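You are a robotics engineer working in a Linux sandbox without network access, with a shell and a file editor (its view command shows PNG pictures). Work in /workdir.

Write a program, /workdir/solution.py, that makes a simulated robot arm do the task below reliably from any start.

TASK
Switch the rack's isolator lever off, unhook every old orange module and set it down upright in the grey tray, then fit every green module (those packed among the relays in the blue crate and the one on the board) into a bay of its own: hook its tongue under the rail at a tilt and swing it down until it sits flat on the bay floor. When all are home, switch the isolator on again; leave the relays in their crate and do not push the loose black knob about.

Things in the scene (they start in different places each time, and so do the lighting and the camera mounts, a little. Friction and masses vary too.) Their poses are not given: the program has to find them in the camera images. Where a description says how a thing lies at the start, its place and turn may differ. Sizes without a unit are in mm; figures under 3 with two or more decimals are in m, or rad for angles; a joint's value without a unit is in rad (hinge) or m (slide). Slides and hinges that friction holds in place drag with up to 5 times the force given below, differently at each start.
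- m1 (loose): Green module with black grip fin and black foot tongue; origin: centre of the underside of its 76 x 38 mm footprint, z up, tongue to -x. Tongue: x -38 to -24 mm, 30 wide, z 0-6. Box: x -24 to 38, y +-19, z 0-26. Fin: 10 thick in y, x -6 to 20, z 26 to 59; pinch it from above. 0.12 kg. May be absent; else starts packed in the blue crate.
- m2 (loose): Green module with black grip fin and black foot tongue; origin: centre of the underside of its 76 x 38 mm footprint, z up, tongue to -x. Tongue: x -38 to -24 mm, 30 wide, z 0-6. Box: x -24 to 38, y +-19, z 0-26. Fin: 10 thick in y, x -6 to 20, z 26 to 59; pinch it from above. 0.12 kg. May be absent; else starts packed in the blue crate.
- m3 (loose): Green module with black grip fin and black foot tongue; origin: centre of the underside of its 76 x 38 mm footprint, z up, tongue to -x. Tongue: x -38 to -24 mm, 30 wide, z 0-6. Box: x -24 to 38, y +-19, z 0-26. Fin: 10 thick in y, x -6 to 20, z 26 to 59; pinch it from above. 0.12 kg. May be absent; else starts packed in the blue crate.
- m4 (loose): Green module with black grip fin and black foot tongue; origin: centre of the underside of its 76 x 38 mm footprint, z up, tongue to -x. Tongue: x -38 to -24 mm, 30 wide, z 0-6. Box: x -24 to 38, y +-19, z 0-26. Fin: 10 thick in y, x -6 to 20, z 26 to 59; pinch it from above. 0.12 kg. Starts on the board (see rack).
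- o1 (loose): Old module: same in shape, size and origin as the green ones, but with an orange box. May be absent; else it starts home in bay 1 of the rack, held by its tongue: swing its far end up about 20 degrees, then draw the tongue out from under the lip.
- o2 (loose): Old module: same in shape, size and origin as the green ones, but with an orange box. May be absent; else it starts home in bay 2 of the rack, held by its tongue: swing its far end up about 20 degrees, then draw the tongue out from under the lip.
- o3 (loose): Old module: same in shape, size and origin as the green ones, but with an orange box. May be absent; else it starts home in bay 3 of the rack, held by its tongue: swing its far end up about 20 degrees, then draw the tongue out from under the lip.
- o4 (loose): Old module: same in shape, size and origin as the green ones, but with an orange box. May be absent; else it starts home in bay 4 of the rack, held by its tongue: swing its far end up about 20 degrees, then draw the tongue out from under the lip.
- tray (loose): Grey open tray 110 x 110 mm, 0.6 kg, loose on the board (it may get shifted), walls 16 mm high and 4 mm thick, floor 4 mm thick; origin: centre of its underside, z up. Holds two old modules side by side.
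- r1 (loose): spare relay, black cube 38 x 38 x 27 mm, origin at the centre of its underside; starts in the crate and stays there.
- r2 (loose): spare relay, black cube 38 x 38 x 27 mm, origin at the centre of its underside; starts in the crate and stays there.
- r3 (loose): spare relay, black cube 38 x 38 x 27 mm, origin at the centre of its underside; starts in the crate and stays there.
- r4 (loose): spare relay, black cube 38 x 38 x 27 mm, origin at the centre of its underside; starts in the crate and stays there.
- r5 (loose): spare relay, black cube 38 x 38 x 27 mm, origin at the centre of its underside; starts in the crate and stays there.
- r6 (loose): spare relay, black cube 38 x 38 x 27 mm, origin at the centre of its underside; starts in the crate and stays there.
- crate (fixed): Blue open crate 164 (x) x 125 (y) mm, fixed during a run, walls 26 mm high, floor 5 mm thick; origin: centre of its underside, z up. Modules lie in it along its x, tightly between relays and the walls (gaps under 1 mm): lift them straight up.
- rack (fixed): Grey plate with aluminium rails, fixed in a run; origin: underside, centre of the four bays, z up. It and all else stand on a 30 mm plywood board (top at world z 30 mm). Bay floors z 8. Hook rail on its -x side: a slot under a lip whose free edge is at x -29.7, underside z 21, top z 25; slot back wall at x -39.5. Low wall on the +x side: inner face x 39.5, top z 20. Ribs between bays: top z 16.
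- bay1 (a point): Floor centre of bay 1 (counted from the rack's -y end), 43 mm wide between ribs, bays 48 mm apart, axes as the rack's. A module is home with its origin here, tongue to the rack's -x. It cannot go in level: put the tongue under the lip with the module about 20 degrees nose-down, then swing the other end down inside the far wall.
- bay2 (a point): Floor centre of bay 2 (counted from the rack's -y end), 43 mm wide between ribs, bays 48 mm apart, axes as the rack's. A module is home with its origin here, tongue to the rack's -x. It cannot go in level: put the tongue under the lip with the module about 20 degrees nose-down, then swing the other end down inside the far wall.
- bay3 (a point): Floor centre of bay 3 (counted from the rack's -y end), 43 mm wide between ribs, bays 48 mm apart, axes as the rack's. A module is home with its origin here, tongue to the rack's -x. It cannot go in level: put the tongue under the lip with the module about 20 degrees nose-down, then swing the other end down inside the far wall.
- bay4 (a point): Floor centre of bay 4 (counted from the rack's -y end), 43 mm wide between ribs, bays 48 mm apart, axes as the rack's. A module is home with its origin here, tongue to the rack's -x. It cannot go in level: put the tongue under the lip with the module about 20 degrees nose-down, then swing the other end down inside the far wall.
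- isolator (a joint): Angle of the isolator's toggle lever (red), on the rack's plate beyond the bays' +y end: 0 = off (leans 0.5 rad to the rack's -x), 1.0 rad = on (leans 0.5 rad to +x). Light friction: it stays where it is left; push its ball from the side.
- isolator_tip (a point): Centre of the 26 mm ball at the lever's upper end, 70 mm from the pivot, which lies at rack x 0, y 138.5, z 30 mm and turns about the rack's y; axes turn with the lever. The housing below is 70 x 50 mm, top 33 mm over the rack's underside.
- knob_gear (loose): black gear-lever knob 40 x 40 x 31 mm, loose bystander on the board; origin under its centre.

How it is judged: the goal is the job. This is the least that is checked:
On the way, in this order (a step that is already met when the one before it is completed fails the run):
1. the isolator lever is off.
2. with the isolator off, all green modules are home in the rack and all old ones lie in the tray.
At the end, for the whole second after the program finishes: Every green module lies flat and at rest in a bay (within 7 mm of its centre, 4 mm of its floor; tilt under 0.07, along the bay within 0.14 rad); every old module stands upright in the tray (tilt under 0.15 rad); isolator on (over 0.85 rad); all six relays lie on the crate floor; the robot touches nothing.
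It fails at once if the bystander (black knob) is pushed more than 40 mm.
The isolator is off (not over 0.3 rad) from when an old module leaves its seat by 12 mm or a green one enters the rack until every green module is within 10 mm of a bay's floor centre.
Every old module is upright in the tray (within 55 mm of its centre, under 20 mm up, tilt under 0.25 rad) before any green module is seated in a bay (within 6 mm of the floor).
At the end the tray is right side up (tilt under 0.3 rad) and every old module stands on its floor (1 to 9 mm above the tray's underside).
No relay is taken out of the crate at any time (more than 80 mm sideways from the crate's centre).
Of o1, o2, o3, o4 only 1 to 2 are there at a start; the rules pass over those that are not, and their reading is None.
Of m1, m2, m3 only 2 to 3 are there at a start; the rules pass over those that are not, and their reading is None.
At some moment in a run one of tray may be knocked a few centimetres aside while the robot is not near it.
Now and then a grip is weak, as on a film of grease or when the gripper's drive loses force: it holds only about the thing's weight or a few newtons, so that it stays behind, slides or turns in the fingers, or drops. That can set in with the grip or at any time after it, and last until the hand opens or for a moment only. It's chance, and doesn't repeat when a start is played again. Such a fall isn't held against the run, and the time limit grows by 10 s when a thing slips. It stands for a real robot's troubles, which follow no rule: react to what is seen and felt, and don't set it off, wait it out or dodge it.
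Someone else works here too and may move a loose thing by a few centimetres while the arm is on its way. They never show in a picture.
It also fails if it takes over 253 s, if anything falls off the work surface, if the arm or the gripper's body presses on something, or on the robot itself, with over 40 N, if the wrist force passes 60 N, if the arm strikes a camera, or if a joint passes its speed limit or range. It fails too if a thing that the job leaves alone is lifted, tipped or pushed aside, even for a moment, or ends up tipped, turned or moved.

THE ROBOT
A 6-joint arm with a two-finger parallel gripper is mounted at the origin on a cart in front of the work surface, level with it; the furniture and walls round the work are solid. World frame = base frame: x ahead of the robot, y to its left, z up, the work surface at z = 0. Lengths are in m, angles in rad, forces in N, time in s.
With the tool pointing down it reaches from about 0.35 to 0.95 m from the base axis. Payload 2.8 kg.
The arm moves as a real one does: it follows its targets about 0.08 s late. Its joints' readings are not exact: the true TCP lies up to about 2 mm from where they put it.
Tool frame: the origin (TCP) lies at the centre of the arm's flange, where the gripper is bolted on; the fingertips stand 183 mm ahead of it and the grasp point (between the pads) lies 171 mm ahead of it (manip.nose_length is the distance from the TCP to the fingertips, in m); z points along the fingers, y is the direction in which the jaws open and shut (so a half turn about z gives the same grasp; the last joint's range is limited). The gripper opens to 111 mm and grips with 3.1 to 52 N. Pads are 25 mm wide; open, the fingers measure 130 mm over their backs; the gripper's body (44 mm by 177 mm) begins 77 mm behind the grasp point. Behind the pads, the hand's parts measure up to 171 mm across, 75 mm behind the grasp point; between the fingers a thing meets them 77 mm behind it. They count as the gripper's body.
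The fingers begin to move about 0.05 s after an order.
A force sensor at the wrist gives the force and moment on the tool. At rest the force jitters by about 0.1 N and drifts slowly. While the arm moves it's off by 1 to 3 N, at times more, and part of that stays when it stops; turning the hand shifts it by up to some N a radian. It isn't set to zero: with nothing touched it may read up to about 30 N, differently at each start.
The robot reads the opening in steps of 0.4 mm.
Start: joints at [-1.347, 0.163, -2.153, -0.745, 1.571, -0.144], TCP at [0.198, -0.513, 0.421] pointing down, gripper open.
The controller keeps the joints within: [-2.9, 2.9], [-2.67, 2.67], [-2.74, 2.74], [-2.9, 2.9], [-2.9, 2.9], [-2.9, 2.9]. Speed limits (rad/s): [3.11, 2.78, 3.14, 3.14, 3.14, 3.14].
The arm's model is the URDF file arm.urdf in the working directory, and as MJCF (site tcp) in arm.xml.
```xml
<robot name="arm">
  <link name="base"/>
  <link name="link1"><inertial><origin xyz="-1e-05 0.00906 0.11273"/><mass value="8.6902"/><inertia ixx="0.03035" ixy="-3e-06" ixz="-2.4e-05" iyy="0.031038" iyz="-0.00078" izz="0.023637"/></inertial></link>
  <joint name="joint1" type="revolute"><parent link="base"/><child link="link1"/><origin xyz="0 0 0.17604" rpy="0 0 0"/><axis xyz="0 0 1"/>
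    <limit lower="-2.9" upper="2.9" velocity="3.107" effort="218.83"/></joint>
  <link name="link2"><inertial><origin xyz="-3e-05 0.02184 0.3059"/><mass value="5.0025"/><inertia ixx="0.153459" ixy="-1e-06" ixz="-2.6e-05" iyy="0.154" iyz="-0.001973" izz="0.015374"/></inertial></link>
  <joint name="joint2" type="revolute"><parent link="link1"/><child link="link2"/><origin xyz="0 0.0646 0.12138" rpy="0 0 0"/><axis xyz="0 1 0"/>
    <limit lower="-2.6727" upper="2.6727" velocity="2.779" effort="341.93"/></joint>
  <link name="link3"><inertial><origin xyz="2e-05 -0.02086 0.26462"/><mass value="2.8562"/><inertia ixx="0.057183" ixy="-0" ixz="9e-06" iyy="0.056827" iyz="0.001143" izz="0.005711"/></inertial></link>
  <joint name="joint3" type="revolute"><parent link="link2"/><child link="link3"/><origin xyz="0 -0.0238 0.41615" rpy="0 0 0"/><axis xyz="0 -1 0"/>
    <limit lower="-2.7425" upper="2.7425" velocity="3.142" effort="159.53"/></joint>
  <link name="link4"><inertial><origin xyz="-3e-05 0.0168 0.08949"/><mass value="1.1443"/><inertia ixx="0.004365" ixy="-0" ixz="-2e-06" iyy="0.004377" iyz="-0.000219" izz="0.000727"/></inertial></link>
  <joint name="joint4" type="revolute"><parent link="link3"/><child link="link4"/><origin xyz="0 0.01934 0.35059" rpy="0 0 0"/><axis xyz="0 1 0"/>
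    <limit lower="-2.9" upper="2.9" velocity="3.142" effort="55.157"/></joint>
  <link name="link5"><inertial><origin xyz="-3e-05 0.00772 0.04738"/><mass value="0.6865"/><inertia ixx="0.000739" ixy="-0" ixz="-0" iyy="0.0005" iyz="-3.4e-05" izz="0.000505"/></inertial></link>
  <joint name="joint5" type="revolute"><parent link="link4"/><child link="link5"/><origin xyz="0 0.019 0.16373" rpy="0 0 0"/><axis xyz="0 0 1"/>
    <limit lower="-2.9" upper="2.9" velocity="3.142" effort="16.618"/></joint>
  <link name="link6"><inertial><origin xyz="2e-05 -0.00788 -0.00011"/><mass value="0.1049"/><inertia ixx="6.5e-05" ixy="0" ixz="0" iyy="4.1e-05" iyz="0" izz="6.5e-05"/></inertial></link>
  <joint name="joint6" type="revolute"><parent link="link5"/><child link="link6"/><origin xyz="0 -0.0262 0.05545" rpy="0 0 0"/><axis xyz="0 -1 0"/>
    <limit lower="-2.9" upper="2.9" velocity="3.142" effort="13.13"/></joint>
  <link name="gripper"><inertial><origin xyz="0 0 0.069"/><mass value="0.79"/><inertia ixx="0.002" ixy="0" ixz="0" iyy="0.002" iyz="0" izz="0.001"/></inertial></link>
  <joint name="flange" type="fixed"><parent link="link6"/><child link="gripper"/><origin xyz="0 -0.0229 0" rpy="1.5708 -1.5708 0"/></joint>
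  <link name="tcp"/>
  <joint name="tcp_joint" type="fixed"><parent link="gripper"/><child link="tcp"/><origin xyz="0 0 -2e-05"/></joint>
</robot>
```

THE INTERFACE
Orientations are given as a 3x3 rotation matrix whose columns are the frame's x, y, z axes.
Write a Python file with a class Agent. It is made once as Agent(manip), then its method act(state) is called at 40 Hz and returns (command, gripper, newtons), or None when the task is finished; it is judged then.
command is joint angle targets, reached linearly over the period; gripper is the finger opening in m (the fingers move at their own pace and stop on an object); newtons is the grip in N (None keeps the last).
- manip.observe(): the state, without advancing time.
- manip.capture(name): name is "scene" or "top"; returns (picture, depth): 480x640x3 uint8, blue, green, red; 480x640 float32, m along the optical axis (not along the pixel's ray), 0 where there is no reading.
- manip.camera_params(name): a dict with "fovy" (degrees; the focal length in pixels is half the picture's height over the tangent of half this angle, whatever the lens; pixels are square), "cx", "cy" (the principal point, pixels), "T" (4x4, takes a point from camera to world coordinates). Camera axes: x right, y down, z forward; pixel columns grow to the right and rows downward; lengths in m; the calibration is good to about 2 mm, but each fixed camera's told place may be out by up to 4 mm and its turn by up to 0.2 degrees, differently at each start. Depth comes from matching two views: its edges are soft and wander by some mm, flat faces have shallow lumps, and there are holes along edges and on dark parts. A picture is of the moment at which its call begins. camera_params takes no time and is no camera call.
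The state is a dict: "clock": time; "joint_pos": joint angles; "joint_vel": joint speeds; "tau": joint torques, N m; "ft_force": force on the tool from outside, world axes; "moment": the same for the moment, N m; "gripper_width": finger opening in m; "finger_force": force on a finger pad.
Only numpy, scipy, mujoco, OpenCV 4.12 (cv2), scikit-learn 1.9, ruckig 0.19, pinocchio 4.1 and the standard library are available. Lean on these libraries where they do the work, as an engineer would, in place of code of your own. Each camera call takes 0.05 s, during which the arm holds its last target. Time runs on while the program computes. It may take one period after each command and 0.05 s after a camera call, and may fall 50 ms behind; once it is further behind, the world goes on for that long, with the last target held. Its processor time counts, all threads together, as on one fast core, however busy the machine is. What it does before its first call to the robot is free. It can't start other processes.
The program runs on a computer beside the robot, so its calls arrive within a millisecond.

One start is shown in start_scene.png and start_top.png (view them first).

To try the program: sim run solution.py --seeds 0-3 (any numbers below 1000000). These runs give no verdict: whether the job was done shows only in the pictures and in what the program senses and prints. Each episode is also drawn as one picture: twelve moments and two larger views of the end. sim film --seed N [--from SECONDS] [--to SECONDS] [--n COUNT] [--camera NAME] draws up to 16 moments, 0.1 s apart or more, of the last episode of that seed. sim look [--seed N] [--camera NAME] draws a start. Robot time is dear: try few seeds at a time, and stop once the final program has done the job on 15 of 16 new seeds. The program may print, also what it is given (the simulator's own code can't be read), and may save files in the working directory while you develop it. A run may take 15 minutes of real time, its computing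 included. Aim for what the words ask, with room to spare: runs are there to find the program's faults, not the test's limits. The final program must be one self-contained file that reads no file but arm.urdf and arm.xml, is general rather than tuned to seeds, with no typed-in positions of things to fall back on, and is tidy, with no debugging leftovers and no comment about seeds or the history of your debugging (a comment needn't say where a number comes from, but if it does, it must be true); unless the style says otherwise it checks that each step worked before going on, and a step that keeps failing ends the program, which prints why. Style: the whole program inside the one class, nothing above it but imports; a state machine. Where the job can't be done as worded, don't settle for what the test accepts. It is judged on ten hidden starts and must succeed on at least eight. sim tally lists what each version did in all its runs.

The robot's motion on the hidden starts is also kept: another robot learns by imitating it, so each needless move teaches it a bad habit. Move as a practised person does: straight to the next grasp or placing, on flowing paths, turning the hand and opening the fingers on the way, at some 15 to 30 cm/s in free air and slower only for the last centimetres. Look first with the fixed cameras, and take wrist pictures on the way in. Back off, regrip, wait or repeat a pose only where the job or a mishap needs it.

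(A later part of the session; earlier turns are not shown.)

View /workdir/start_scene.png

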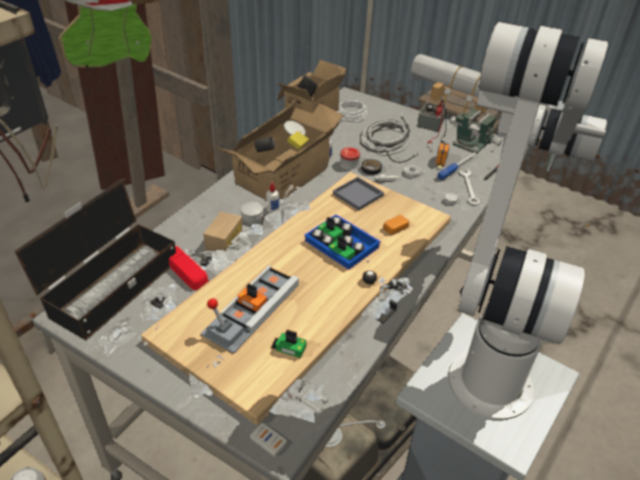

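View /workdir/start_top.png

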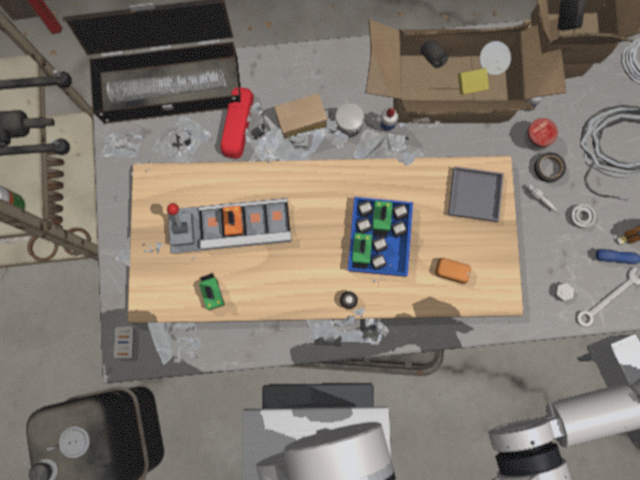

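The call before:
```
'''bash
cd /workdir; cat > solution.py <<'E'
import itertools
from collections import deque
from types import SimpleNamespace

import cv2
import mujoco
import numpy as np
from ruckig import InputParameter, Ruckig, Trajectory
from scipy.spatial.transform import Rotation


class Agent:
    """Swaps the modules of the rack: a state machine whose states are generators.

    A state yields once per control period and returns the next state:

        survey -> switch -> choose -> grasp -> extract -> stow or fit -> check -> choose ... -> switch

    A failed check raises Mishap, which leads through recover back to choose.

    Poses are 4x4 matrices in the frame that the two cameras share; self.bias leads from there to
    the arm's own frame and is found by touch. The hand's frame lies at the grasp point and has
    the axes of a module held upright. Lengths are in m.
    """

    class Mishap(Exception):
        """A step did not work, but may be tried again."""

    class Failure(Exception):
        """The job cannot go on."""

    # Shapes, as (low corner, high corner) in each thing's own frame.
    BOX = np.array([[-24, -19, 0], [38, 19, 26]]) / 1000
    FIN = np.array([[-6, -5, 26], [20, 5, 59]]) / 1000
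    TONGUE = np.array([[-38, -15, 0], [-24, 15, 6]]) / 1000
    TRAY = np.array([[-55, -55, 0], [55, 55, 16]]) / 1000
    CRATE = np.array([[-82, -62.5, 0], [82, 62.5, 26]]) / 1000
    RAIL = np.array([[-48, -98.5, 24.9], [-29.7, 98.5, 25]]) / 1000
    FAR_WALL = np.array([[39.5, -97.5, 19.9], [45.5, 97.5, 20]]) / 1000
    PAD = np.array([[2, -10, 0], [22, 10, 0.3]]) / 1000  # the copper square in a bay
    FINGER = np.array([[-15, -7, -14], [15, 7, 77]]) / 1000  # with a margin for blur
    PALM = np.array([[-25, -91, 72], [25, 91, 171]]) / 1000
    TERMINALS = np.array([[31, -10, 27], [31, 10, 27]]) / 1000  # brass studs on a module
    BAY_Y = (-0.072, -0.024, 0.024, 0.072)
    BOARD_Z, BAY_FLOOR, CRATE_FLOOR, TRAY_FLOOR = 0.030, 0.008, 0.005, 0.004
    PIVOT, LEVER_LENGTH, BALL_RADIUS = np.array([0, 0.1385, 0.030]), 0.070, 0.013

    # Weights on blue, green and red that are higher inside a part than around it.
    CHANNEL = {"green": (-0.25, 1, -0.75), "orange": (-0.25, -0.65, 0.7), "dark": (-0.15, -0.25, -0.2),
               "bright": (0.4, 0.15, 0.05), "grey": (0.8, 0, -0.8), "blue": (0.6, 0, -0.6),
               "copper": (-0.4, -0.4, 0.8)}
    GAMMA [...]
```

        """Pose of the hand on the fin. Where the wrist cannot turn far enough, closing turns the module."""
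        hand = pose @ self.frame(self.PINCH)
        turn = self.wrist_turn(hand)
        hand[:3, :3] = self.frame(yaw=turn - np.clip(turn, -self.WRIST_RANGE, self.WRIST_RANGE))[:3, :3] @ hand[:3, :3]
        return hand

    def wrist_turn(self, pose):
        """Roughly the last joint's angle at this pose of the hand."""
        return self.wrap(np.arctan2(pose[1, 3], pose[0, 3]) - self.yaw(pose))

    def hang(self, pose):
        """How far the fingers, or what they hold, reach below the grasp point."""
        if self.grip is None:
            return self.TIP_DEPTH
        return pose[2, 3] - self.apply(pose @ self.grip, self.module_corners())[:, 2].min()

    def skyline(self, start, end, reach):
        """Height of the tallest thing within reach of a straight way."""
        peaks = [self.apply(self.rack, self.ball(self.lever)) + (0, 0, self.BALL_RADIUS)]
        for module in self.modules:
            if self.grip is None or module is not self.module:
                top = self.apply(module.pose, self.module_corners())[:, 2].max()
                peaks.append((*self.apply(module.pose, self.FIN.mean(0))[:2], top))
        peaks, way = np.array(peaks), np.linspace(start, end, 80)
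        near = np.linalg.norm(peaks[:, None, :2] - way, axis=2).min(1) < reach
        return np.max(peaks[near, 2], initial=self.BOARD_Z + 0.036)

    def aside(self, point, side):
        """A pose of the hand from which the arm leaves the point in view of the top camera."""
        azimuth = np.arctan2(point[1], point[0])
        azimuth -= 0.6 * (side if azimuth > -0.35 else -side)
        return self.frame((0.48 * np.cos(azimuth), 0.48 * np.sin(azimuth), 0.2), azimuth)

    def bare_spot(self, near):
        view = self.overview
        bare = cv2.distanceTransform((self.likeness(view.image, "wood") > 0.5).astype(np.uint8)
                                     & (self.likeness(view.image, "orange") < 0.5), cv2.DIST_L2, 5)
        room = bare * view.camera.pose[2, 3] / view.camera.focal
        pixels = np.argwhere(room > 0.045)[::7, ::-1]
        spots = self.unproject(view, pixels, self.BOARD_Z)[:, :2]
        cost = np.linalg.norm(spots - near[:2], axis=1) - 10 * np.minimum(room[pixels[:, 1], pixels[:, 0]], 0.07)
        cost += [self.inside(self.board, spot) < 0.045 for spot in spots]
        return spots[cost.argmin()]

    # ------------------------------------------------------------------ motion

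    def hand(self, joints=None):
        self.data.qpos[:] = self.state["joint_pos"] if joints is None else joints
        mujoco.mj_kinematics(self.model, self.data)
        pose = np.eye(4)
        pose[:3, :3] = self.data.site_xmat[self.site.id].reshape(3, 3) * (1, -1, -1)
        pose[:3, 3] = self.data.site_xpos[self.site.id] - self.GRASP_DEPTH * pose[:3, 2] - self.bias
        return pose

    def vector(self, pose):
        """Position, yaw, pitch and roll, with the yaw counted the way round that the wrist can turn."""
        _, pitch, roll = Rotation.from_matrix(pose[:3, :3]).as_euler("ZYX")
        return np.array([*pose[:3, 3], np.arctan2(pose[1, 3], pose[0, 3]) - self.wrist_turn(pose), pitch, roll])

    def end(self):
        return self.base + sum(move.delta for move in self.moves)

    def goal(self):
        end = self.end()
        return self.frame(end[:3], *end[3:])

    def setpoint(self):
        return self.base + sum(move.delta * move.progress + move.bulge * 4 * move.progress * (1 - move.progress)
                               for move in self.moves)

    def move(self, target, speed, bulge=(0, 0, 0)):
        """Starts a move from the last goal to the target. Moves under way add up, which rounds the corners."""
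        delta = self.vector(target) - self.end()
        length = max(np.linalg.norm(delta[:3]), 0.15 * np.linalg.norm(delta[3:]), 1e-5)
        limits, profile = InputParameter(1), Trajectory(1)
        limits.current_position, limits.target_position = [0], [length]
        limits.max_velocity, limits.max_acceleration, limits.max_jerk = [speed], [0.9], [max(25 * speed, 2)]
        Ruckig(1).calculate(limits, profile)
        self.moves.append(SimpleNamespace(delta=delta, bulge=np.r_[bulge, 0, 0, 0], length=length,
                                          profile=profile, time=0.0, progress=0.0))

    def move_first(self, shift):
        """Takes a small step off a contact at once, without changing the goal of a move just started."""
        self.base[:3] += shift
        if self.moves:
            self.moves[-1].delta[:3] -= shift

    def halt(self, direction=None):
        """Drops all moves and stays where the hand is, or only where it is along a direction."""
        self.base, self.moves = self.setpoint(), []
        behind = self.hand()[:3, 3] - self.base[:3]
        self.base[:3] += np.clip(behind, -0.004, 0.004) if direction is None else direction * (behind @ direction)

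    def advance(self):
        """Steps the moves by one period and solves the joints for the new setpoint."""
        for move in self.moves:
            move.time += self.PERIOD
            move.progress = move.profile.at_time(min(move.time, move.profile.duration))[0][0] / move.length
            if move.time >= move.profile.duration:
                self.base += move.delta
        self.moves = [move for move in self.moves if move.time < move.profile.duration]
        setpoint = self.setpoint()
        target, joints, jacobian = self.frame(setpoint[:3], *setpoint[3:]), self.joints.copy(), np.zeros((6, 6))
        for _ in range(3):
            pose = self.hand(joints)
            mujoco.mj_comPos(self.model, self.data)
            mujoco.mj_jac(self.model, self.data, jacobian[:3], jacobian[3:], pose[:3, 3] + self.bias,
                          self.site.bodyid[0])
            error = np.r_[target[:3, 3] - pose[:3, 3], Rotation.from_matrix(target[:3, :3] @ pose[:3, :3].T).as_rotvec()]
            joints += np.linalg.solve(jacobian.T @ jacobian + 1e-6 * np.eye(6), jacobian.T @ error)
        step = np.clip(joints, *(self.model.jnt_range.T * 0.99)) - self.joints
        self.joints += step / max(1, np.abs(step).max() / (2.3 * self.PERIOD))

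    def force(self, samples=4):
        return np.mean(list(self.forces)[-samples:], axis=0)

    def tick(self, bump):
        """One period, watching the grip and the wrist."""
        yield
        if self.grip is not None and self.state["gripper_width"] < 0.006:
            self.grip = None
            raise self.Mishap("the module slipped out of the fingers")
        if np.linalg.norm(self.force(1) - self.tare) > bump:
            raise self.Mishap("the hand met something")

    def until(self, rest, bump=BUMP, along=None, touch=None):
        """Runs until at most this much of the way is left; stops and returns True on a touch along a direction."""
        while sum(move.length * (1 - move.progress) for move in self.moves) > rest:
            yield from self.tick(bump)
            if along is not None and (self.tare - self.force(1)) @ along > touch:
                self.halt(along)
                return True
        return False

    def feel(self, target, direction, touch, speed):
        """Creeps towards the target until something resists; returns whether it did."""
        self.move(target, speed)
        return (yield from self.until(0, bump=30, along=direction, touch=touch))

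    def pause(self, seconds):
        for _ in range(round(seconds / self.PERIOD)):
            yield

    # ------------------------------------------------------------------ geometry

    @staticmethod
    def frame(position=(0, 0, 0), yaw=0.0, pitch=0.0, roll=0.0):
        pose = np.eye(4)
        pose[:3, :3] = Rotation.from_euler("ZYX", (yaw, pitch, roll)).as_matrix()
        pose[:3, 3] = position
        return pose

    @staticmethod
    def shifted(pose, shift):
        result = pose.copy()
        result[:3, 3] += shift
        return result

    def levelled(self, pose):
        return self.frame(pose[:3, 3], self.yaw(pose))

    def turned(self, pose, point, turn):
        """The pose, turned about one of its own points by a rotation vector in world axes."""
        result = pose.copy()
        result[:3, :3] = Rotation.from_rotvec(turn).as_matrix() @ pose[:3, :3]
        return self.shifted(result, self.apply(pose, point) - self.apply(result, point))

    @staticmethod
    def apply(pose, points):
        return np.asarray(points) @ pose[:3, :3].T + pose[:3, 3]

    @staticmethod
    def yaw(pose):
        return np.arctan2(pose[1, 0], pose[0, 0])

    @staticmethod
    def wrap(angle, period=2 * np.pi):
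        return (angle + period / 2) % period - period / 2

    @staticmethod
    def corners(box):
        return np.array(list(itertools.product(*box.T)))

    def module_corners(self):
        return np.concatenate([self.corners(box) for box in (self.BOX, self.FIN, self.TONGUE)])

    @staticmethod
    def inside(hull, point):
        """Distance of a point from an outline, positive inside."""
        return cv2.pointPolygonTest(hull, (float(point[0]), float(point[1])), True)

    @staticmethod
    def in_plane(pose):
        """Freedom to slide and turn in the x-z plane of a pose."""
        x, y, z = pose[:3, :3].T
        return np.array([[*0.01 * x, 0, 0, 0], [*0.01 * z, 0, 0, 0], [0, 0, 0, *0.2 * y]])

    # ------------------------------------------------------------------ finding things

    def shape(self, colour):
        return [(self.BOX, colour), (self.FIN, "dark"), (self.TONGUE, "dark")]

    def rack_shape(self):
        empty = set(range(4)) - {module.bay for module in self.modules}
        pads = [(self.PAD + (0, self.BAY_Y[bay], self.BAY_FLOOR), "copper") for bay in empty]
        return [(self.RAIL, "bright"), (self.FAR_WALL, "bright")] + pads

    def add_module(self, colour, pose, bay=None):
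        self.modules.append(SimpleNamespace(colour=colour, pose=pose, bay=bay, done=False, tries=0))

    def find_crate(self, view):
        hull = self.footprint(view, "blue", self.BOARD_Z - 0.005, self.BOARD_Z + 0.04)
        centre, (length, breadth), angle = cv2.minAreaRect(hull)
        pose = self.frame((*centre, self.BOARD_Z), np.radians(angle + 90 * (breadth > length)))
        return self.refine([view], [(np.eye(4), [(self.CRATE, "blue")])], pose, self.LEVEL)[0]

    def find_rack(self, view):
        """Rough pose of the rack: round the red ball, where its bright rail and dark ribs fit best."""
        rail = [(-0.039, y, 0.025) for y in np.linspace(-0.092, 0.092, 24)]
        ribs = [(x, y, 0.016) for x in np.linspace(-0.02, 0.03, 5) for y in np.linspace(-0.096, 0.096, 5)]
        turns = Rotation.from_euler("z", np.radians(np.arange(0, 360, 1.0))[:, None]).as_matrix()
        best, best_score = None, 40
        for pixels in self.blobs(view, "red", 50, 250):
            ball = self.unproject(view, pixels.mean(0), self.BOARD_Z + self.ball(1)[2])
            points = ball + (np.array(rail + ribs) - self.ball(1)) @ turns.transpose(0, 2, 1)
            blue = self.sample(view, points)[..., 0]
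            score = blue[:, :len(rail)].mean(1) - blue[:, len(rail):].mean(1)
            if score.max() > best_score and self.inside(self.board, ball) > -0.04:
                turn, best_score = turns[score.argmax()], score.max()
                best = self.frame((*(ball - turn @ self.ball(1))[:2], self.BOARD_Z), self.yaw(turn))
        if best is None:
            raise self.Failure("no rack with its isolator on is in view")
        return best

    def find_old_modules(self, view):
        """Sees which bays are taken; knowing what hides the rack, it then fits the rack closely."""
        for bay in range(4):
            if self.match(view, self.shape("orange"), [self.bay(bay)], 0.006)[0].max() > 0.15:
                self.add_module("orange", self.bay(bay), bay)
        for _ in range(2):
            self.rack, share = self.refine([view], [(np.eye(4), self.rack_shape())], self.rack, self.LEVEL,
                                           self.blockers(view))
        if share < 0.5:
            raise self.Failure("the rack's outline does not fit the picture")
        for module in self.modules:
            module.pose = self.bay(module.bay)

    def find_new_modules(self, view):
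        for pixels in self.blobs(view, "green", 120):
            points = self.unproject(view, pixels, self.BOARD_Z + 0.028)
            if self.inside(self.board, points.mean(0)) < 0:
                continue
            axis = np.linalg.eigh(np.cov(points[:, :2].T))[1][:, 1]
            pose = self.frame((*points.mean(0)[:2], self.BOARD_Z), np.arctan2(axis[1], axis[0]))
            packed = self.in_crate(pose)
            if packed:
                pose = self.frame(pose[:3, 3] + (0, 0, self.CRATE_FLOOR), self.yaw(self.crate))
            pose, score = self.search_level(view, self.shape("green"), pose, 0.015, [0] if packed else [-0.1, 0, 0.1])
            if score > 0.3:
                self.add_module("green", pose)
                module, freedom = self.modules[-1], self.LEVEL[:2] if packed else self.LEVEL
                pose = self.right_way_round([view], self.fit_module([view], module, pose, freedom)[0])
                module.pose = self.fit_module([view], module, pose, freedom)[0]
        if not 3 <= sum(module.colour == "green" for module in self.modules) <= 4:
            raise self.Failure("three or four green modules should be in view")

    def right_way_round(self, views, pose):
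        """Box and fin look the same from both ends; the brass terminals tell which end is which."""
        poses = [pose, self.turned(pose, self.BOX.mean(0), np.pi * pose[:3, 2])]
        return max(poses, key=lambda option: sum(
            self.sample(view, self.apply(option, self.TERMINALS)[None])[..., 1:].sum() for view in views))

    def find_tray(self, view):
        """The grey square on the board that fits best."""
        best, best_score = None, 0.3
        for pixels in self.blobs(view, "grey", 1000, 4000, self.board):
            guess = self.frame(self.unproject(view, pixels.mean(0), self.BOARD_Z))
            pose, score = self.fit_tray(view, guess, 0.03)
            if score > best_score and np.linalg.norm(pose[:2, 3] - self.rack[:2, 3]) > 0.1:
                best, best_score = pose, score
        if best is None:
            raise self.Failure("the tray is not in view")
        return best

    def fit_tray(self, view, guess, reach):
        parts = [(self.TRAY, "grey")]
        pose, score = self.search_level(view, parts, guess, reach, np.radians(np.arange(-45, 45, 9)))
        pose, share = self.refine([view], [(np.eye(4), parts)], pose, self.LEVEL, self.blockers(view))
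        return pose, score * (share > 0.5)

    def update_tray(self, view):
        """Follows the tray and the modules in it if they have been shifted."""
        pose, score = self.fit_tray(view, self.tray, 0.07)
        if score < 0.2:
            return
        shift, self.tray = pose[:3, 3] - self.tray[:3, 3], pose
        for module in self.modules:
            if module.colour == "orange" and module.done and np.linalg.norm(shift) > 0.004:
                module.pose = self.shifted(module.pose, shift / 2)
                found, score = self.search_level(view, self.shape("orange"), module.pose, 0.05, np.arange(-4, 5) * 0.12)
                module.pose = self.fit_module([view], module, found, self.LEVEL)[0]
                module.done = self.in_place(module)

    def align_cameras(self, scene):
        """Moves the scene camera so that it sees things where the top camera does.

        Either camera may be the one that is out, so the arm starts from a point between the two.
        """
        told = scene.camera.pose.copy()
        things = [(module.pose, self.shape(module.colour)) for module in self.modules]
        shifts = [self.search_level(scene, parts, pose, 0.022, [0])[0][:3, 3] - pose[:3, 3] for pose, parts in things]
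        scene.camera.pose[:3, 3] -= np.median(shifts, axis=0)
        freedom = np.diag([0.004] * 3 + [0.003] * 3)
        correction = self.refine([scene], things, np.eye(4), freedom, self.blockers(scene), self.BOARD_Z + 0.024,
                                 told[:3, 3])[0]
        scene.camera.pose = np.linalg.inv(correction) @ scene.camera.pose
        pixel = self.project(scene, self.rack[:3, 3])
        other = self.unproject(SimpleNamespace(camera=SimpleNamespace(**{**vars(scene.camera), "pose": told})),
                               pixel, self.BOARD_Z)
        self.bias = 0.4 * (other - self.rack[:3, 3])
        self.base[:3] -= self.bias

    def lever_angle(self, view):
        """Angle of the lever, from the red pixels that lie on the ball's way; None if it is hidden."""
        area = self.window(view, self.apply(self.rack, self.ball(0.5)), 0.06)
        pixels = np.argwhere(self.likeness(area.image, "red") > 0.5)[:, ::-1] + area.corner
        angles = np.linspace(-0.1, 1.1, 61)
        balls = self.apply(self.rack, [self.ball(angle) for angle in angles])
        radius = self.BALL_RADIUS * view.camera.focal / np.linalg.norm(balls[30] - view.camera.pose[:3, 3])
        covered = np.linalg.norm(pixels[:, None] - self.project(view, balls), axis=2) < radius
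        covered &= np.linalg.norm(self.unproject(view, pixels)[:, None] - balls, axis=2) < 0.03
        votes = covered.sum(0)
        return angles[votes >= 0.95 * votes.max()].mean() if votes.max() > 20 else None

    def fit_module(self, views, module, pose, freedom):
        """Refines the pose of a resting module by its upper edges, which nothing low can hide."""
        lowest = self.apply(pose, self.corners(self.BOX))[:, 2].min() + 0.019
        return self.refine(views, [(np.eye(4), self.shape(module.colour))], pose, freedom,
                           self.blockers(views[0], module), lowest)

    def still_there(self, view, module):
        """Whether the module lies level where it is thought to be; its pose is brought up to date."""
        if module.pose[2, 2] < 0.998 or module.pose[2, 3] > self.BOARD_Z + self.BAY_FLOOR + 0.0001:
            return False
        pose, share = self.fit_module([view], module, module.pose, self.in_plane(module.pose))
        change = np.linalg.inv(module.pose) @ pose
        return share > 0.65 and np.abs(change[:3, 3]).max() < 0.003 and abs(change[2, 0]) < 0.06

    def has_moved(self, view, module):
        """Finds a module again that someone has shifted on its level since the last look."""
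        if module.pose[2, 2] < 0.998:
            return False
        pose, share = self.fit_module([view], module, module.pose, self.LEVEL)
        if share > 0.55 and np.abs(pose - module.pose)[:3, 3].max() < 0.004 and pose[:3, 0] @ module.pose[:3, 0] > 0.995:
            return False
        pose, score = self.search_level(view, self.shape(module.colour), module.pose, 0.07, np.arange(-6, 7) * 0.13,
                                        module)
        pose, share = self.fit_module([view], module, pose, self.LEVEL)
        if score < 0.3 or share < 0.55:
            if module.tries:
                return False
            raise self.Mishap("the module is not where it was")
        module.pose = pose
        return True

    def measure_grip(self, view):
        """Notes how the module sits in the closed fingers. In a bay, that also shows how far out the cameras are."""
        module = self.module
        level = module.pose[2, 2] > 0.998
        pose = view.hand @ self.frame(-self.PINCH)
        pose[:3, 3] += view.hand[:3, 2] * ((module.pose - pose)[:3, 3] @ view.hand[:3, 2])
        if level:
            pose = self.search_level(view, self.shape(module.colour), pose, 0.012, [0], module)[0]
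        pose, share = self.fit_module([view], module, pose, self.LEVEL[:2])
        if share < 0.45:
            raise self.Mishap("the module does not sit in the fingers as it should")
        if level and module.bay is not None and module.tries == 0:
            self.calibrate(self.rack[:3, 1], self.apply(pose, self.PINCH))
            view.hand = self.hand(view.joints)
        grip = np.linalg.inv(view.hand) @ pose
        grip[1, 3] = 0
        if abs(grip[0, 3] + self.PINCH[0]) > 0.011:
            raise self.Mishap("the fingers caught only the end of the fin")
        self.grip, module.pose = grip, pose

    def check_grip(self, view):
        """Looks whether the held module has slid or turned in the fingers, and allows for it."""
        parts, pose = self.shape(self.module.colour), view.hand @ self.grip
        things, blockers, freedom = [(np.eye(4), parts)], self.blockers(view, self.module), self.in_plane(view.hand)
        seen, share = self.refine([view], things, pose, freedom, blockers)
        change = np.linalg.inv(pose) @ seen
        if share > 0.55 and np.abs(self.apply(change, self.BOX.mean(0)) - self.BOX.mean(0)).max() < 0.003 \
                and abs(change[2, 0]) < 0.06:
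            seen = self.refine([view], things, pose, freedom[:1], blockers)[0]
        else:
            jaws, centre = view.hand[:3, 1], self.apply(pose, self.BOX.mean(0))
            poses = [self.turned(pose, self.BOX.mean(0), angle * jaws) for angle in np.arange(-6, 7) * 0.12]
            scores, origin = self.match(view, parts, poses, 0.035, self.module)
            index, row, column = np.unravel_index(scores.argmax(), scores.shape)
            eye = view.camera.pose[:3, 3]
            ray = self.unproject(view, origin + (column, row), 0) - eye
            found = self.shifted(poses[index], eye + ray * ((centre - eye) @ jaws) / (ray @ jaws) - centre)
            found, found_share = self.refine([view], things, found, freedom, blockers)
            if max(share, found_share) < 0.45:
                return
            seen = found if found_share > share else seen
        self.grip = np.linalg.inv(view.hand) @ seen

    def find_again(self, views):
        """Checks every module in both pictures and searches for those that are missing; True if all are found."""
        missing = []
        for module in self.modules:
            pose, share = self.fit_module(views, module, module.pose, self.FREE)
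            if module is self.module or share < 0.6 or np.abs(pose - module.pose)[:3].max() > 0.08 \
                    or np.abs(pose - module.pose)[:3, 3].max() > 0.004:
                missing.append(module)
        self.update_tray(views[0])
        for module in missing:
            pose = self.search_free(views, module, missing[missing.index(module):])
            if pose is None and (module is self.module or not module.done):
                return False
            if pose is not None:
                module.pose = self.settled(views, module, pose)
                module.done = self.in_place(module)
        return True

    def settled(self, views, module, pose):
        """A module that is nearly level at the height of a floor rests on that floor."""
        floor = self.CRATE_FLOOR if self.in_crate(pose) else 0
        if np.linalg.norm(pose[:2, 3] - self.tray[:2, 3]) < 0.045:
            floor = self.TRAY_FLOOR
        if np.all(np.abs(self.apply(np.linalg.inv(self.rack), pose[:3, 3])[:2]) < (0.02, 0.1)):
            floor = self.BAY_FLOOR
        drop = self.BOARD_Z + floor - pose[2, 3]
        if pose[2, 2] < np.cos(0.08) or abs(drop) > 0.003:
            return pose
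        return self.fit_module(views, module, self.levelled(self.shifted(pose, (0, 0, drop))), self.LEVEL)[0]

    def search_free(self, views, module, unknown):
        """Pose of a module that may lie any way up, from both cameras; None if nothing fits."""
        top, parts, middle = views[0], self.shape(module.colour), self.BOX.mean(0)
        known = [other for other in self.modules if all(other is not lost for lost in unknown)]
        hidden = self.cover(top, [(other.pose, self.BOX + [[-0.003], [0.003]]) for other in known], (0, 0), (480, 640))
        leans = [(pitch, roll) for pitch in (-0.4, 0, 0.4) for roll in (-0.45, 0, 0.45)]
        leans += [(pitch, roll) for pitch in (-0.3, 0, 0.3) for roll in (-1.57, -1.0, 1.0, 1.57)]
        leans += [(0, 2.1), (0, -2.1), (0, 2.75), (0, -2.75), (-1.57, 0), (-0.9, 0), (0.9, 0)]
        turns = [self.frame(yaw=yaw, pitch=pitch, roll=roll) for pitch, roll in leans
                 for yaw in np.radians(np.arange(0, 360, 15))]
        options = []
        for pixels in self.blobs(top, module.colour, 110, mask=~hidden):
            spot = self.unproject(top, pixels.mean(0), self.BOARD_Z + 0.025)
            if np.linalg.norm(spot[:2] - self.board.mean(0)) > 0.55 or self.inside(self.board, spot) < -0.08:
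                continue
            poses = [self.shifted(turn, spot - self.apply(turn, middle)) for turn in turns]
            (above, origin), (beside, side_origin) = (self.match(view, parts, poses, reach, module, known)
                                                      for view, reach in zip(views, (0.02, 0.05)))
            row, column = np.unravel_index(above.reshape(len(poses), -1).argmax(1), above.shape[1:])
            centres = np.stack([self.unproject(top, origin + np.c_[column, row], z)
                                for z in self.BOARD_Z + np.arange(-0.02, 0.075, 0.003)], 1)
            seen = np.clip((self.project(views[1], centres) - side_origin).round().astype(int), 0,
                           np.array(beside.shape[:0:-1]) - 1)
            scores = above.max((1, 2))[:, None] + beside[np.arange(len(poses))[:, None], seen[..., 1], seen[..., 0]]
            options += [(scores[index].max(), self.shifted(poses[index], centres[index, scores[index].argmax()] - spot))
                        for index in np.argsort(-scores.max(1))[:10]]
        best, best_score = None, 0.9
        blockers = self.blockers(top, module, known)
        for _, pose in sorted(options, key=lambda option: -option[0])[:14]:
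            for _ in range(2):
                lowest = self.apply(pose, self.corners(self.BOX))[:, 2].min() + 0.008
                pose, share = self.refine(views, [(np.eye(4), parts)], pose, self.FREE, blockers, lowest)
            score = share + np.mean([self.match(view, parts, [pose], 0.003, module, known)[0].max() for view in views])
            if score > best_score:
                best, best_score = pose, score
        if best is not None and best[2, 2] > 0.7:
            best = self.right_way_round(views, best)
        return best

    # ------------------------------------------------------------------ pictures

    def look(self, name):
        if name not in self.cameras:
            told = self.manip.camera_params(name)
            self.cameras[name] = SimpleNamespace(pose=np.array(told["T"]), centre=np.array([told["cx"], told["cy"]]),
                                                 focal=240 / np.tan(np.radians(told["fovy"]) / 2))
        state = self.manip.observe()
        picture, depth = self.manip.capture(name)
        return SimpleNamespace(camera=self.cameras[name], image=picture.astype(np.float32), depth=depth,
                               joints=state["joint_pos"], hand=self.hand(state["joint_pos"]),
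                               width=state["gripper_width"])

    @staticmethod
    def project(view, points):
        camera = view.camera
        local = (np.asarray(points) - camera.pose[:3, 3]) @ camera.pose[:3, :3]
        return local[..., :2] / local[..., 2:] * camera.focal + camera.centre

    @staticmethod
    def unproject(view, pixels, z=None):
        """World points of the pixels: on the level z, or else at their measured depth."""
        camera, pixels = view.camera, np.asarray(pixels)
        flat = (pixels - camera.centre) / camera.focal
        rays = np.concatenate([flat, np.ones_like(flat[..., :1])], -1) @ camera.pose[:3, :3].T
        reach = view.depth[pixels[..., 1], pixels[..., 0]] if z is None else (z - camera.pose[2, 3]) / rays[..., 2]
        return camera.pose[:3, 3] + rays * reach[..., None]

    def sample(self, view, points):
        return cv2.remap(view.image, self.project(view, points).astype(np.float32), None, cv2.INTER_LINEAR)

    @staticmethod
    def likeness(image, colour):
        """How much each pixel looks like the colour, from 0 to 1."""
        b, g, r = cv2.split(image)
        high = np.maximum(np.maximum(b, g), r)
        if colour == "green":
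            value = ((g - np.maximum(r, b)) / (g + 20) - 0.06) / 0.10
        elif colour == "orange":
            value = np.minimum(((r - b) / (r + 20) - 0.39) / 0.08, ((g - b) / (r + 20) - 0.05) / 0.06)
        elif colour == "red":
            value = np.minimum(((r - g) / (r + 20) - 0.35) / 0.1, (0.16 - (g - b) / (r + 20)) / 0.08)
        elif colour == "blue":
            value = ((b - np.maximum(g, r)) / (b + 20) - 0.15) / 0.1
        elif colour == "wood":
            value = ((r - b) / (r + 20) - 0.12) / 0.08
        elif colour == "grey":
            value = (0.2 - (high - np.minimum(np.minimum(b, g), r)) / (high + 20)) / 0.08
        else:
            value = (120 - high) / 30
        return np.clip(value, 0, 1)

    def blobs(self, view, colour, least, most=np.inf, within=None, mask=True):
        """Pixels of each patch of a colour, largest first."""
        patches = ((self.likeness(view.image, colour) > 0.5) & mask).astype(np.uint8)
        if within is not None:
            outline = self.project(view, np.c_[within[:, 0], np.full(len(within), self.BOARD_Z)])
            region = cv2.fillConvexPoly(np.zeros_like(patches), outline.astype(np.int32), 1)
            patches = cv2.morphologyEx(patches & region, cv2.MORPH_OPEN, np.ones((9, 9), np.uint8))
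        _, labels, stats, _ = cv2.connectedComponentsWithStats(patches, connectivity=4)
        for label in 1 + np.argsort(-stats[1:, 4]):
            left, top, width, height, area = stats[label]
            if least <= area <= most:
                yield np.argwhere(labels[top:top + height, left:left + width] == label)[:, ::-1] + (left, top)

    def footprint(self, view, colour, low, high):
        """Convex outline of the largest patch of a colour between two heights."""
        for pixels in self.blobs(view, colour, 200):
            height = self.unproject(view, pixels)[:, 2]
            level = (low < height) & (height < high)
            if level.mean() > 0.6:
                points = self.unproject(view, pixels[level], np.median(height[level]))
                return cv2.convexHull(points[:, :2].astype(np.float32))
        raise self.Failure(f"nothing {colour} is in view at the height of the board")

    def blockers(self, view, but=None, modules=None):
        """Boxes that may hide what is looked for: the hand and the other modules."""
        boxes = [(view.hand, self.FINGER + (0, side * (view.width / 2 + 0.005), 0)) for side in (-1, 1)]
        boxes.append((view.hand, self.PALM))
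        for module in self.modules if modules is None else modules:
            if module is not but:
                held = module is self.module and self.grip is not None
                boxes += [(view.hand @ self.grip if held else module.pose, box) for box in (self.BOX, self.FIN)]
        return boxes

    def cover(self, view, boxes, corner, size):
        """Mask of the pixels that the boxes cover, in a picture that starts at the corner."""
        mask = np.zeros(size, np.uint8)
        for pose, box in boxes:
            outline = self.project(view, self.apply(pose, self.corners(box))) - corner
            cv2.fillConvexPoly(mask, cv2.convexHull((outline * 16).astype(np.int32)), 1, shift=4)
        return mask > 0

    def window(self, view, point, radius):
        """The part of a picture round a point: its pixels, those that the arm leaves free, and its corner."""
        camera = view.camera
        half = int(radius * camera.focal / ((point - camera.pose[:3, 3]) @ camera.pose[:3, 2]))
        u, v = np.clip(self.project(view, point).astype(int), 0, (639, 479))
        crop = np.s_[max(v - half, 0):v + half + 1, max(u - half, 0):u + half + 1]
        corner = np.array([crop[1].start, crop[0].start])
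        rows, columns = view.depth[crop].shape
        pixels = np.stack(np.meshgrid(np.arange(columns), np.arange(rows)), -1) + corner
        above = (self.unproject(view, pixels)[..., 2] > point[2] + 0.1) & (view.depth[crop] > 0)
        free = cv2.dilate(above.astype(np.uint8), np.ones((7, 7), np.uint8)) == 0
        return SimpleNamespace(image=view.image[crop], free=free, corner=corner)

    def match(self, view, parts, poses, reach, but=None, modules=None):
        """Slides the silhouette of each pose over the picture; the poses share the middle of the first part.

        Returns the scores by (pose, row, column), and the pixel where that middle lies for row and column 0.
        """
        main, colour = parts[0]
        centre = self.apply(poses[0], main.mean(0))
        size = np.linalg.norm(np.ptp(np.concatenate([box for box, _ in parts]), axis=0)) / 2 + 0.008
        small, area = self.window(view, centre, size), self.window(view, centre, size + reach)
        if but is not None or colour == "grey":
            area.free &= ~self.cover(view, self.blockers(view, but, modules), area.corner, area.free.shape)
        like = self.likeness(area.image, colour)
        dark = (2 * self.likeness(area.image, "dark") * (1 - like) - 1) * area.free
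        like = (2 * like - 1) * area.free
        scores = []
        for pose in poses:
            eye = self.apply(np.linalg.inv(pose), view.camera.pose[:3, 3])
            body = self.cover(view, [(pose, main)], small.corner, small.free.shape)
            black = np.zeros_like(body)
            for box, _ in parts[1:]:
                part = self.cover(view, [(pose, box)], small.corner, body.shape)
                in_front = np.any((box[0] >= main[1]) & (eye > main[1]) | (box[1] <= main[0]) & (eye < main[0]))
                black |= part if in_front else part & ~body
            body &= ~black
            rim = cv2.dilate(body.astype(np.uint8), np.ones((7, 7), np.uint8)) > 0
            weight = np.where(body, 1, rim * (-2.0 if colour == "grey" else -0.4)).astype(np.float32)
            score = cv2.matchTemplate(like, weight, cv2.TM_CCORR)
            if black.any():
                score += 0.5 * cv2.matchTemplate(dark, black.astype(np.float32), cv2.TM_CCORR)
            scores.append(score / (np.abs(weight).sum() + 0.5 * black.sum()))
        return np.array(scores), self.project(view, centre) + area.corner - small.corner

    def search_level(self, view, parts, pose, reach, turns, but=None):
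        """Best pose on the same level as the given one, and its score."""
        middle = parts[0][0].mean(0)
        poses = [self.turned(pose, middle, (0, 0, turn)) for turn in turns]
        scores, origin = self.match(view, parts, poses, reach, but)
        index, row, column = np.unravel_index(scores.argmax(), scores.shape)
        centre = self.apply(pose, middle)
        return self.shifted(poses[index], self.unproject(view, origin + (column, row), centre[2]) - centre), scores.max()

    def outline(self, view, pose, parts, blockers, lowest):
        """Visible points on the parts' edges: place in the thing's frame, inward normal in the picture, channel."""
        eye = view.camera.pose[:3, 3]
        local_eye = self.apply(np.linalg.inv(pose), eye)
        points, tangents, insides, channels = [], [], [], []
        for (box, colour), along, sides in itertools.product(parts, range(3), itertools.product((0, 1), repeat=2)):
            across = [(along + 1) % 3, (along + 2) % 3]
            signs = 2 * np.array(sides) - 1
            facing = signs * (local_eye[across] - box[sides, across]) > 0
            rise = signs * pose[2, across]
            count = int((box[1, along] - box[0, along]) / 0.004)
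            if count == 0 or not facing.any():
                continue
            if not facing.all():
                face, channel = facing.argmax(), self.CHANNEL[colour]
            elif colour in ("green", "orange") and abs(rise[0] - rise[1]) > 0.6:
                face, channel = rise.argmax(), (0, 0.5, 0.5)  # a crease, where the upper face is brighter
            else:
                continue
            edge = np.zeros((count, 3))
            edge[:, across] = box[sides, across]
            edge[:, along] = np.linspace(box[0, along], box[1, along], count + 2)[1:-1]
            points.append(edge)
            tangents += [np.eye(3)[along]] * count
            insides += [-signs[1 - face] * np.eye(3)[across[1 - face]]] * count
            channels += [channel] * count
        points = np.concatenate(points)
        world = self.apply(pose, points)
        pixels, ahead, inside = (self.project(view, self.apply(pose, points + 0.001 * np.array(step)))
                                 for step in (0, tangents, insides))
        normals = (ahead - pixels)[:, ::-1] * (1, -1)
        normals *= (np.sign(np.sum(normals * (inside - pixels), 1)) / np.linalg.norm(normals, axis=1))[:, None]
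        keep = world[:, 2] > lowest
        for place, box in [(pose, box) for box, _ in parts] + list(blockers):
            inverse = np.linalg.inv(place)
            start = self.apply(inverse, world)
            crossings = ((box + [[1e-5], [-1e-5]])[:, None] - start) / (self.apply(inverse, eye) - start + 1e-12)
            keep &= np.maximum(crossings.min(0).max(1), 0) > crossings.max(0).min(1)
        area = self.window(view, world.mean(0), np.ptp(world, axis=0).max() * 0.8)
        column, row = np.clip((pixels - area.corner).astype(int), 0, np.array(area.free.shape[::-1]) - 1).T
        keep &= area.free[row, column]
        return points[keep], normals[keep], np.array(channels)[keep]

    def refine(self, views, things, pose, freedom, blockers=(), lowest=-np.inf, pivot=None):
        """Fits the outlines of rigidly joined things, each an (offset, parts), to the edges in the pictures.

        Returns the pose and the share of the visible outline that lies on an edge.
        """
        pivot = self.apply(pose, self.BOX.mean(0)) if pivot is None else pivot
        outlines = []
        for view, (offset, parts) in itertools.product(views, things):
            points, normals, channels = self.outline(view, pose @ offset, parts, blockers, lowest)
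            if len(points) >= 12:
                outlines.append((view, self.apply(offset, points), normals, channels))
        if not outlines:
            return pose, 0.0
        total = np.zeros(len(freedom))
        for span in (3.0, 2.0, 1.2, 0.8, 0.8):
            rows, misses, weights = [], [], []
            for view, points, normals, channels in outlines:
                world = self.apply(pose, points)
                pixels = self.project(view, world)
                miss, contrast = self.nearest_edge(view, pixels, normals, channels, span)
                motions = freedom[:, None, :3] + np.cross(freedom[:, None, 3:], world - pivot)
                rows.append(np.sum((self.project(view, world + 0.01 * motions) - pixels) * normals, -1).T / 0.01)
                misses.append(miss)
                weights.append(np.clip(contrast / 8 - 0.4, 0, 1) / (1 + (2 * miss / span) ** 2))
            rows, misses, weights = (np.concatenate(part) for part in (rows, misses, weights))
            step = np.linalg.solve(rows.T * weights @ rows + np.eye(len(freedom)), rows.T * weights @ misses - total)
            total += step
            own_pivot = self.apply(np.linalg.inv(pose), pivot)
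            pose = self.shifted(self.turned(pose, own_pivot, step @ freedom[:, 3:]), step @ freedom[:, :3])
        return pose, np.mean(weights > 0.15)

    def nearest_edge(self, view, pixels, normals, channels, span):
        """Distance in pixels along each normal to where the channel rises most, and how steeply it rises.

        The pictures are blurred in linear light, so edges are placed after undoing the gamma.
        """
        steps = np.arange(-6, 6.1, 0.5)
        spots = (pixels[:, None] + steps[:, None] * normals[:, None]).astype(np.float32)
        light = (cv2.remap(view.image, spots, None, cv2.INTER_LINEAR) + 1) ** self.GAMMA
        light *= light.mean((1, 2), keepdims=True) ** (1 / self.GAMMA - 1) / self.GAMMA
        profile = np.sum(light * channels[:, None], -1)
        slope = (profile[:, 3:] - profile[:, :-3]) / 1.5
        places = (steps[3:] + steps[:-3]) / 2
        peaks = (slope[:, 1:-1] >= slope[:, :-2]) & (slope[:, 1:-1] > slope[:, 2:])
        best = np.argmax(peaks * slope[:, 1:-1] * np.exp(-(places[1:-1] / (span + 0.5)) ** 2 / 2), 1)
        index = np.arange(len(best))
        before, top, after = (slope[index, best + shift] for shift in range(3))
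        miss = places[best + 1] + 0.25 * (after - before) / np.maximum(2 * top - before - after, 1e-6)
        return np.clip(miss, -6, 6), top * peaks[index, best]
E
cat > devtail.py <<'E'


import pickle, sys, time, traceback, os
Base = Agent
class Agent(Base):
    def __init__(s, manip):
        super().__init__(manip); s.log=[]; s.pics=[]; s.notes=[]
    def note(s,*a):
        s.notes.append('%.2f '%s.state['clock']+' '.join(str(np.round(x,3)) if isinstance(x,(float,np.floating,np.ndarray)) else str(x) for x in a))
    def stack(s):
        g=s.machine; n=[]
        while g is not None and g.gi_frame is not None: n.append(g.gi_code.co_name); g=g.gi_yieldfrom
        return '/'.join(x for x in n[1:] if x not in('tick','until'))
    def act(s, st):
        t=time.process_time()
        try: r=super().act(st)
        except Exception: traceback.print_exc(file=sys.stdout); r=None
        s.log.append(dict(st=st,name=s.stack(),hand=s.vector(s.hand()),sp=s.setpoint(),tare=s.tare.copy(),cpu=time.process_time()-t,w=s.width))
        if r is None:
            key=int(abs(s.manip.camera_params('top')['T'][0][3])*1e6)
            print('key',key,'done',[m.done for m in s.modules],'tries',[m.tries for m in s.modules],'lever',s.lever,'bias',(s.bias*1e3).round(1))
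            pickle.dump(dict(log=s.log,pics=s.pics,notes=s.notes,params={n:s.manip.camera_params(n) for n in('top','scene')}),open('logs/%d.pkl'%key,'wb'))
            open('logs/%d.txt'%key,'w').write('\n'.join(s.notes)+'\n')
        return r
    def look(s,name):
        v=super().look(name); import copy
        s.pics.append(dict(name=name,t=s.state['clock'],by=sys._getframe(1).f_code.co_name,im=v.image.astype(np.uint8),depth=v.depth.astype(np.float16),hand=v.hand,joints=v.joints,width=v.width,cams=copy.deepcopy(s.cameras),modules=copy.deepcopy(s.modules),grip=s.grip,cur=[m is s.module for m in s.modules],rack=s.rack,tray=s.tray,crate=s.crate,board=s.board,bias=s.bias.copy()))
        s.note('LOOK',len(s.pics)-1,name,s.pics[-1]['by']); return v
    def refine(s,views,things,pose,fr,*a,**k):
        p,sh=super().refine(views,things,pose,fr,*a,**k); f=sys._getframe(1); n=f.f_code.co_name
        if n=='fit_module': n=f.f_back.f_code.co_name
        if n!='search_free':
            c=np.linalg.inv(pose)@p; s.note('  refine',n,'d',(c[:3,3]*1e3).round(1),Rotation.from_matrix(c[:3,:3]).as_rotvec(),'share',sh)
        return p,sh
    def search_level(s,v,parts,pose,*a):
        p,sc=super().search_level(v,parts,pose,*a); s.note('  search',parts[0][1],((p-pose)[:3,3]*1e3).round(1),sc); return p,sc
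    def search_free(s,*a):
        p=super().search_free(*a); s.note('  FREE',None if p is None else s.vector(p)); return p
    def calibrate(s,d,x):
        b=s.bias.copy(); super().calibrate(d,x); s.note('CAL',b*1e3,s.bias*1e3)
    def lower(s,p):
        h=yield from super().lower(p); s.note('LOWER',h*1e3); return h
    def feel(s,t,d,*a):
        r=yield from super().feel(t,d,*a)
        s.note('FEEL',r,d, s.tip(s.module.bay,s.hand()@s.grip)*1e3 if s.module is not None and s.module.colour=='green' and s.module.bay is not None else ''); return r
    def lever_angle(s,v):
        r=super().lever_angle(v); s.note('LEVER',r); return r
    def measure_grip(s,v):
        super().measure_grip(v); s.note('GRIP',s.grip[:3,3]*1e3,'side',(np.linalg.inv(v.hand)@s.module.pose)[1,3]*1e3)
    def check_grip(s,v):
        super().check_grip(v); s.note('GRIP2',s.grip[:3,3]*1e3,s.grip[2,0])
E
cat > go.sh <<'E'
#!/bin/bash
cd /workdir; mkdir -p logs; cat solution.py devtail.py $2 > dev.py; sim run dev.py --seeds $1
E
chmod +x go.sh
cat > t.py <<'E'
from u import *
from solution import *
import time
class M:
    def __init__(s,d): s.d=d
    def capture(s,n): return s.d[n][0]
    def observe(s): return s.d['st']
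    def camera_params(s,n): return s.d[n+'_p']
for i in range(14):
    d=load(i); a=Agent(M(d)); t=time.time(); a.act(d['st']); t=time.time()-t
    sc=a.look('scene')
    print(i,round(t,2),(a.bias*1e3).round(1),'tray',a.tray[:2,3].round(3),round(a.yaw(a.tray),2),[(m.colour[0],round(float(a.yaw(m.pose)),2)) for m in a.modules],a.lever_angle(sc),a.lever_angle(a.look('top')))
    p,s=a.fit_tray(sc,a.tray,.07); print('   tray',((p-a.tray)[:2,3]*1e3).round(1),round(a.wrap(a.yaw(p)-a.yaw(a.tray)),3),round(s,2),end=' ')
    for m in a.modules:
        p,s=a.fit_module([sc],m,m.pose,a.LEVEL); print(((p-m.pose)[:2,3]*1e3).round(1),round(s,2),end=' ')
    print()
E
python t.py
```

```text
0 0.1 [1.1 0.  0. ] tray [ 0.508 -0.328] 0.49 [('o', 0.18), ('g', -0.03), ('g', -0.03), ('g', 1.32)] 1.07 0.9700000000000003
   tray [0.3 0.2] -0.002 0.81 [-0.3  0.2] 0.9 [-0.2 -0.4] 0.88 [0.5 0.1] 0.82 [0.4 0.3] 0.78 
1 0.1 [-4.6  0.6  0. ] tray [ 0.548 -0.277] -0.23 [('o', -0.2), ('g', -0.13), ('g', 0.1), ('g', 0.1), ('g', 0.1)] 1.0100000000000002 0.9800000000000001
   tray [-0.3  0.2] -0.006 0.79 [-0.2  0.3] 0.99 [ 0.2 -0.1] 0.78 [-0.2  0.5] 0.84 [-0.  -0.5] 0.92 [0.4 0.1] 0.86 
2 0.1 [-3.1  3.6  0. ] tray [ 0.601 -0.365] 0.47 [('o', -0.16), ('g', -0.17), ('g', 0.98), ('g', -0.17)] 0.9700000000000003 0.9000000000000002
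   tray [0.1 0.5] -0.008 0.76 [-0.6  0.2] 0.95 [-0.1 -0.1] 0.86 [ 0.3 -0.1] 0.78 [0.3 0.6] 0.81 
3 0.1 [1.6 0.5 0. ] tray [ 0.429 -0.356] 0.28 [('o', 0.04), ('g', -0.14), ('g', 0.26), ('g', -0.14), ('g', -0.14)] 0.9400000000000002 0.9000000000000002
   tray [-0.3 -0.9] -0.007 0.86 [-0.2  0.4] 0.96 [-0.  -0.6] 0.96 [-0.4  0.8] 0.97 [-0.  0.] 0.88 [ 0.5 -0.6] 0.93 
4 0.12 [1.4 0.3 0. ] tray [ 0.586 -0.356] -0.54 [('o', -0.17), ('o', -0.17), ('g', -0.32), ('g', -0.15), ('g', -0.15)] 1.0300000000000002 0.9200000000000003
   tray [ 1.4 -0.8] -0.001 0.78 [-0.2  0.5] 0.96 [-0.3  0.6] 0.93 [-0.1  0.2] 0.89 [ 0.4 -0.4] 0.93 [-0.2 -1. ] 0.97 
5 0.12 [2.2 0.3 0. ] tray [ 0.592 -0.356] -0.1 [('o', -0.09), ('g', 2.67), ('g', -0.17), ('g', -0.17), ('g', -0.17)] 0.98 0.9700000000000003
   tray [ 1.3 -1.2] -0.011 0.79 [-0.4  1.1] 0.96 [-0.   0.2] 0.83 [-0.1 -0.9] 0.93 [-0.1 -0. ] 0.81 [ 0.5 -0.6] 0.93 
6 0.13 [1.4 0.4 0. ] tray [ 0.498 -0.343] -0.44 [('o', -0.05), ('o', -0.05), ('g', -0.04), ('g', -0.04), ('g', -0.04), ('g', -0.43)] 0.9800000000000002 0.9800000000000003
   tray [-0.5  0.3] -0.002 0.84 [0.  0.2] 0.96 [-0.3  0.4] 0.99 [-0.  -0.4] 0.95 [0.3 0.5] 0.85 [ 0.4 -0.5] 0.92 [-0.1 -0.2] 0.93 
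7 0.11 [-2.9  0.8  0. ] tray [ 0.585 -0.354] -0.49 [('o', -0.11), ('o', -0.11), ('g', -1.23), ('g', 0.13), ('g', 0.13)] 0.9520000000000002 0.8800000000000001
   tray [-0.1 -1.1] -0.007 0.75 [-0.2  0.3] 1.0 [-0.3  0.1] 0.93 [0.7 0.5] 0.94 [ 0.1 -0.5] 0.97 [-0.1 -0.3] 0.88 
8 0.11 [ 2.9 -0.6  0. ] tray [ 0.589 -0.376] -0.27 [('o', 0.11), ('g', -0.04), ('g', -2.89), ('g', -0.04), ('g', -0.04)] 1.0100000000000002 0.9200000000000004
   tray [ 0.9 -2.1] -0.009 0.64 [-0.9  0.6] 1.0 [-0.3 -0.8] 0.97 [0.2 0.8] 0.96 [ 0.8 -0.9] 0.96 [0.4 0.1] 0.86 
9 0.11 [-3.6  1.4  0. ] tray [ 0.541 -0.342] -0.26 [('o', 0.11), ('o', 0.11), ('g', -0.89), ('g', 0.19), ('g', 0.19)] 0.9700000000000003 0.9400000000000003
   tray [ 0.1 -0.7] 0.003 0.82 [0.4 0.1] 0.99 [0.1 0.4] 0.97 [-0.3  0. ] 0.94 [-0.2  0.1] 0.93 [ 0.1 -0.3] 0.96 
10 0.11 [-0.3  0.2  0. ] tray [ 0.586 -0.378] -0.15 [('o', -0.14), ('o', -0.14), ('g', 0.14), ('g', 0.14), ('g', -0.48)] 0.9700000000000003 0.9200000000000003
   tray [ 0.5 -0.7] -0.003 0.59 [-0.1  0.2] 0.92 [-0.1  0.2] 0.92 [ 0.6 -0.4] 0.81 [-0.6  0. ] 0.85 [ 0.4 -0.2] 0.68 
11 0.1 [0.5 0.7 0. ] tray [ 0.588 -0.307] 0.39 [('o', -0.19), ('g', -2.05), ('g', -0.15), ('g', -0.15)] 0.95 0.9300000000000003
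   tray [ 0.9 -1.9] -0.001 0.85 [-0.1  0.2] 0.92 [-0.   0.2] 0.85 [ 0.3 -1.1] 0.82 [0.  0.7] 0.92 
12 0.12 [ 0.  -1.9  0. ] tray [ 0.517 -0.36 ] -0.83 [('o', -0.13), ('o', -0.13), ('g', 2.76), ('g', -0.13), ('g', -0.13), ('g', -0.13)] 1.0200000000000002 0.9000000000000002
   tray [ 0.4 -1.4] -0.002 0.73 [-0.3  0.3] 0.93 [-0.4  0.4] 0.93 [-0.1  0.3] 0.78 [-0.3 -0.8] 0.97 [0.2 0.2] 0.82 [ 0.8 -0.7] 0.92 
13 0.1 [-1.4 -0.6  0. ] tray [ 0.51  -0.317] -0.47 [('o', -0.1), ('g', -0.2), ('g', 1.0), ('g', -0.2)] 0.9200000000000002 0.9500000000000002
   tray [ 0.5 -0.9] 0.005 0.82 [-0.1  0.3] 1.0 [-0.1 -0.7] 0.99 [0.2 0.3] 0.85 [-0.1 -0.2] 0.93
```

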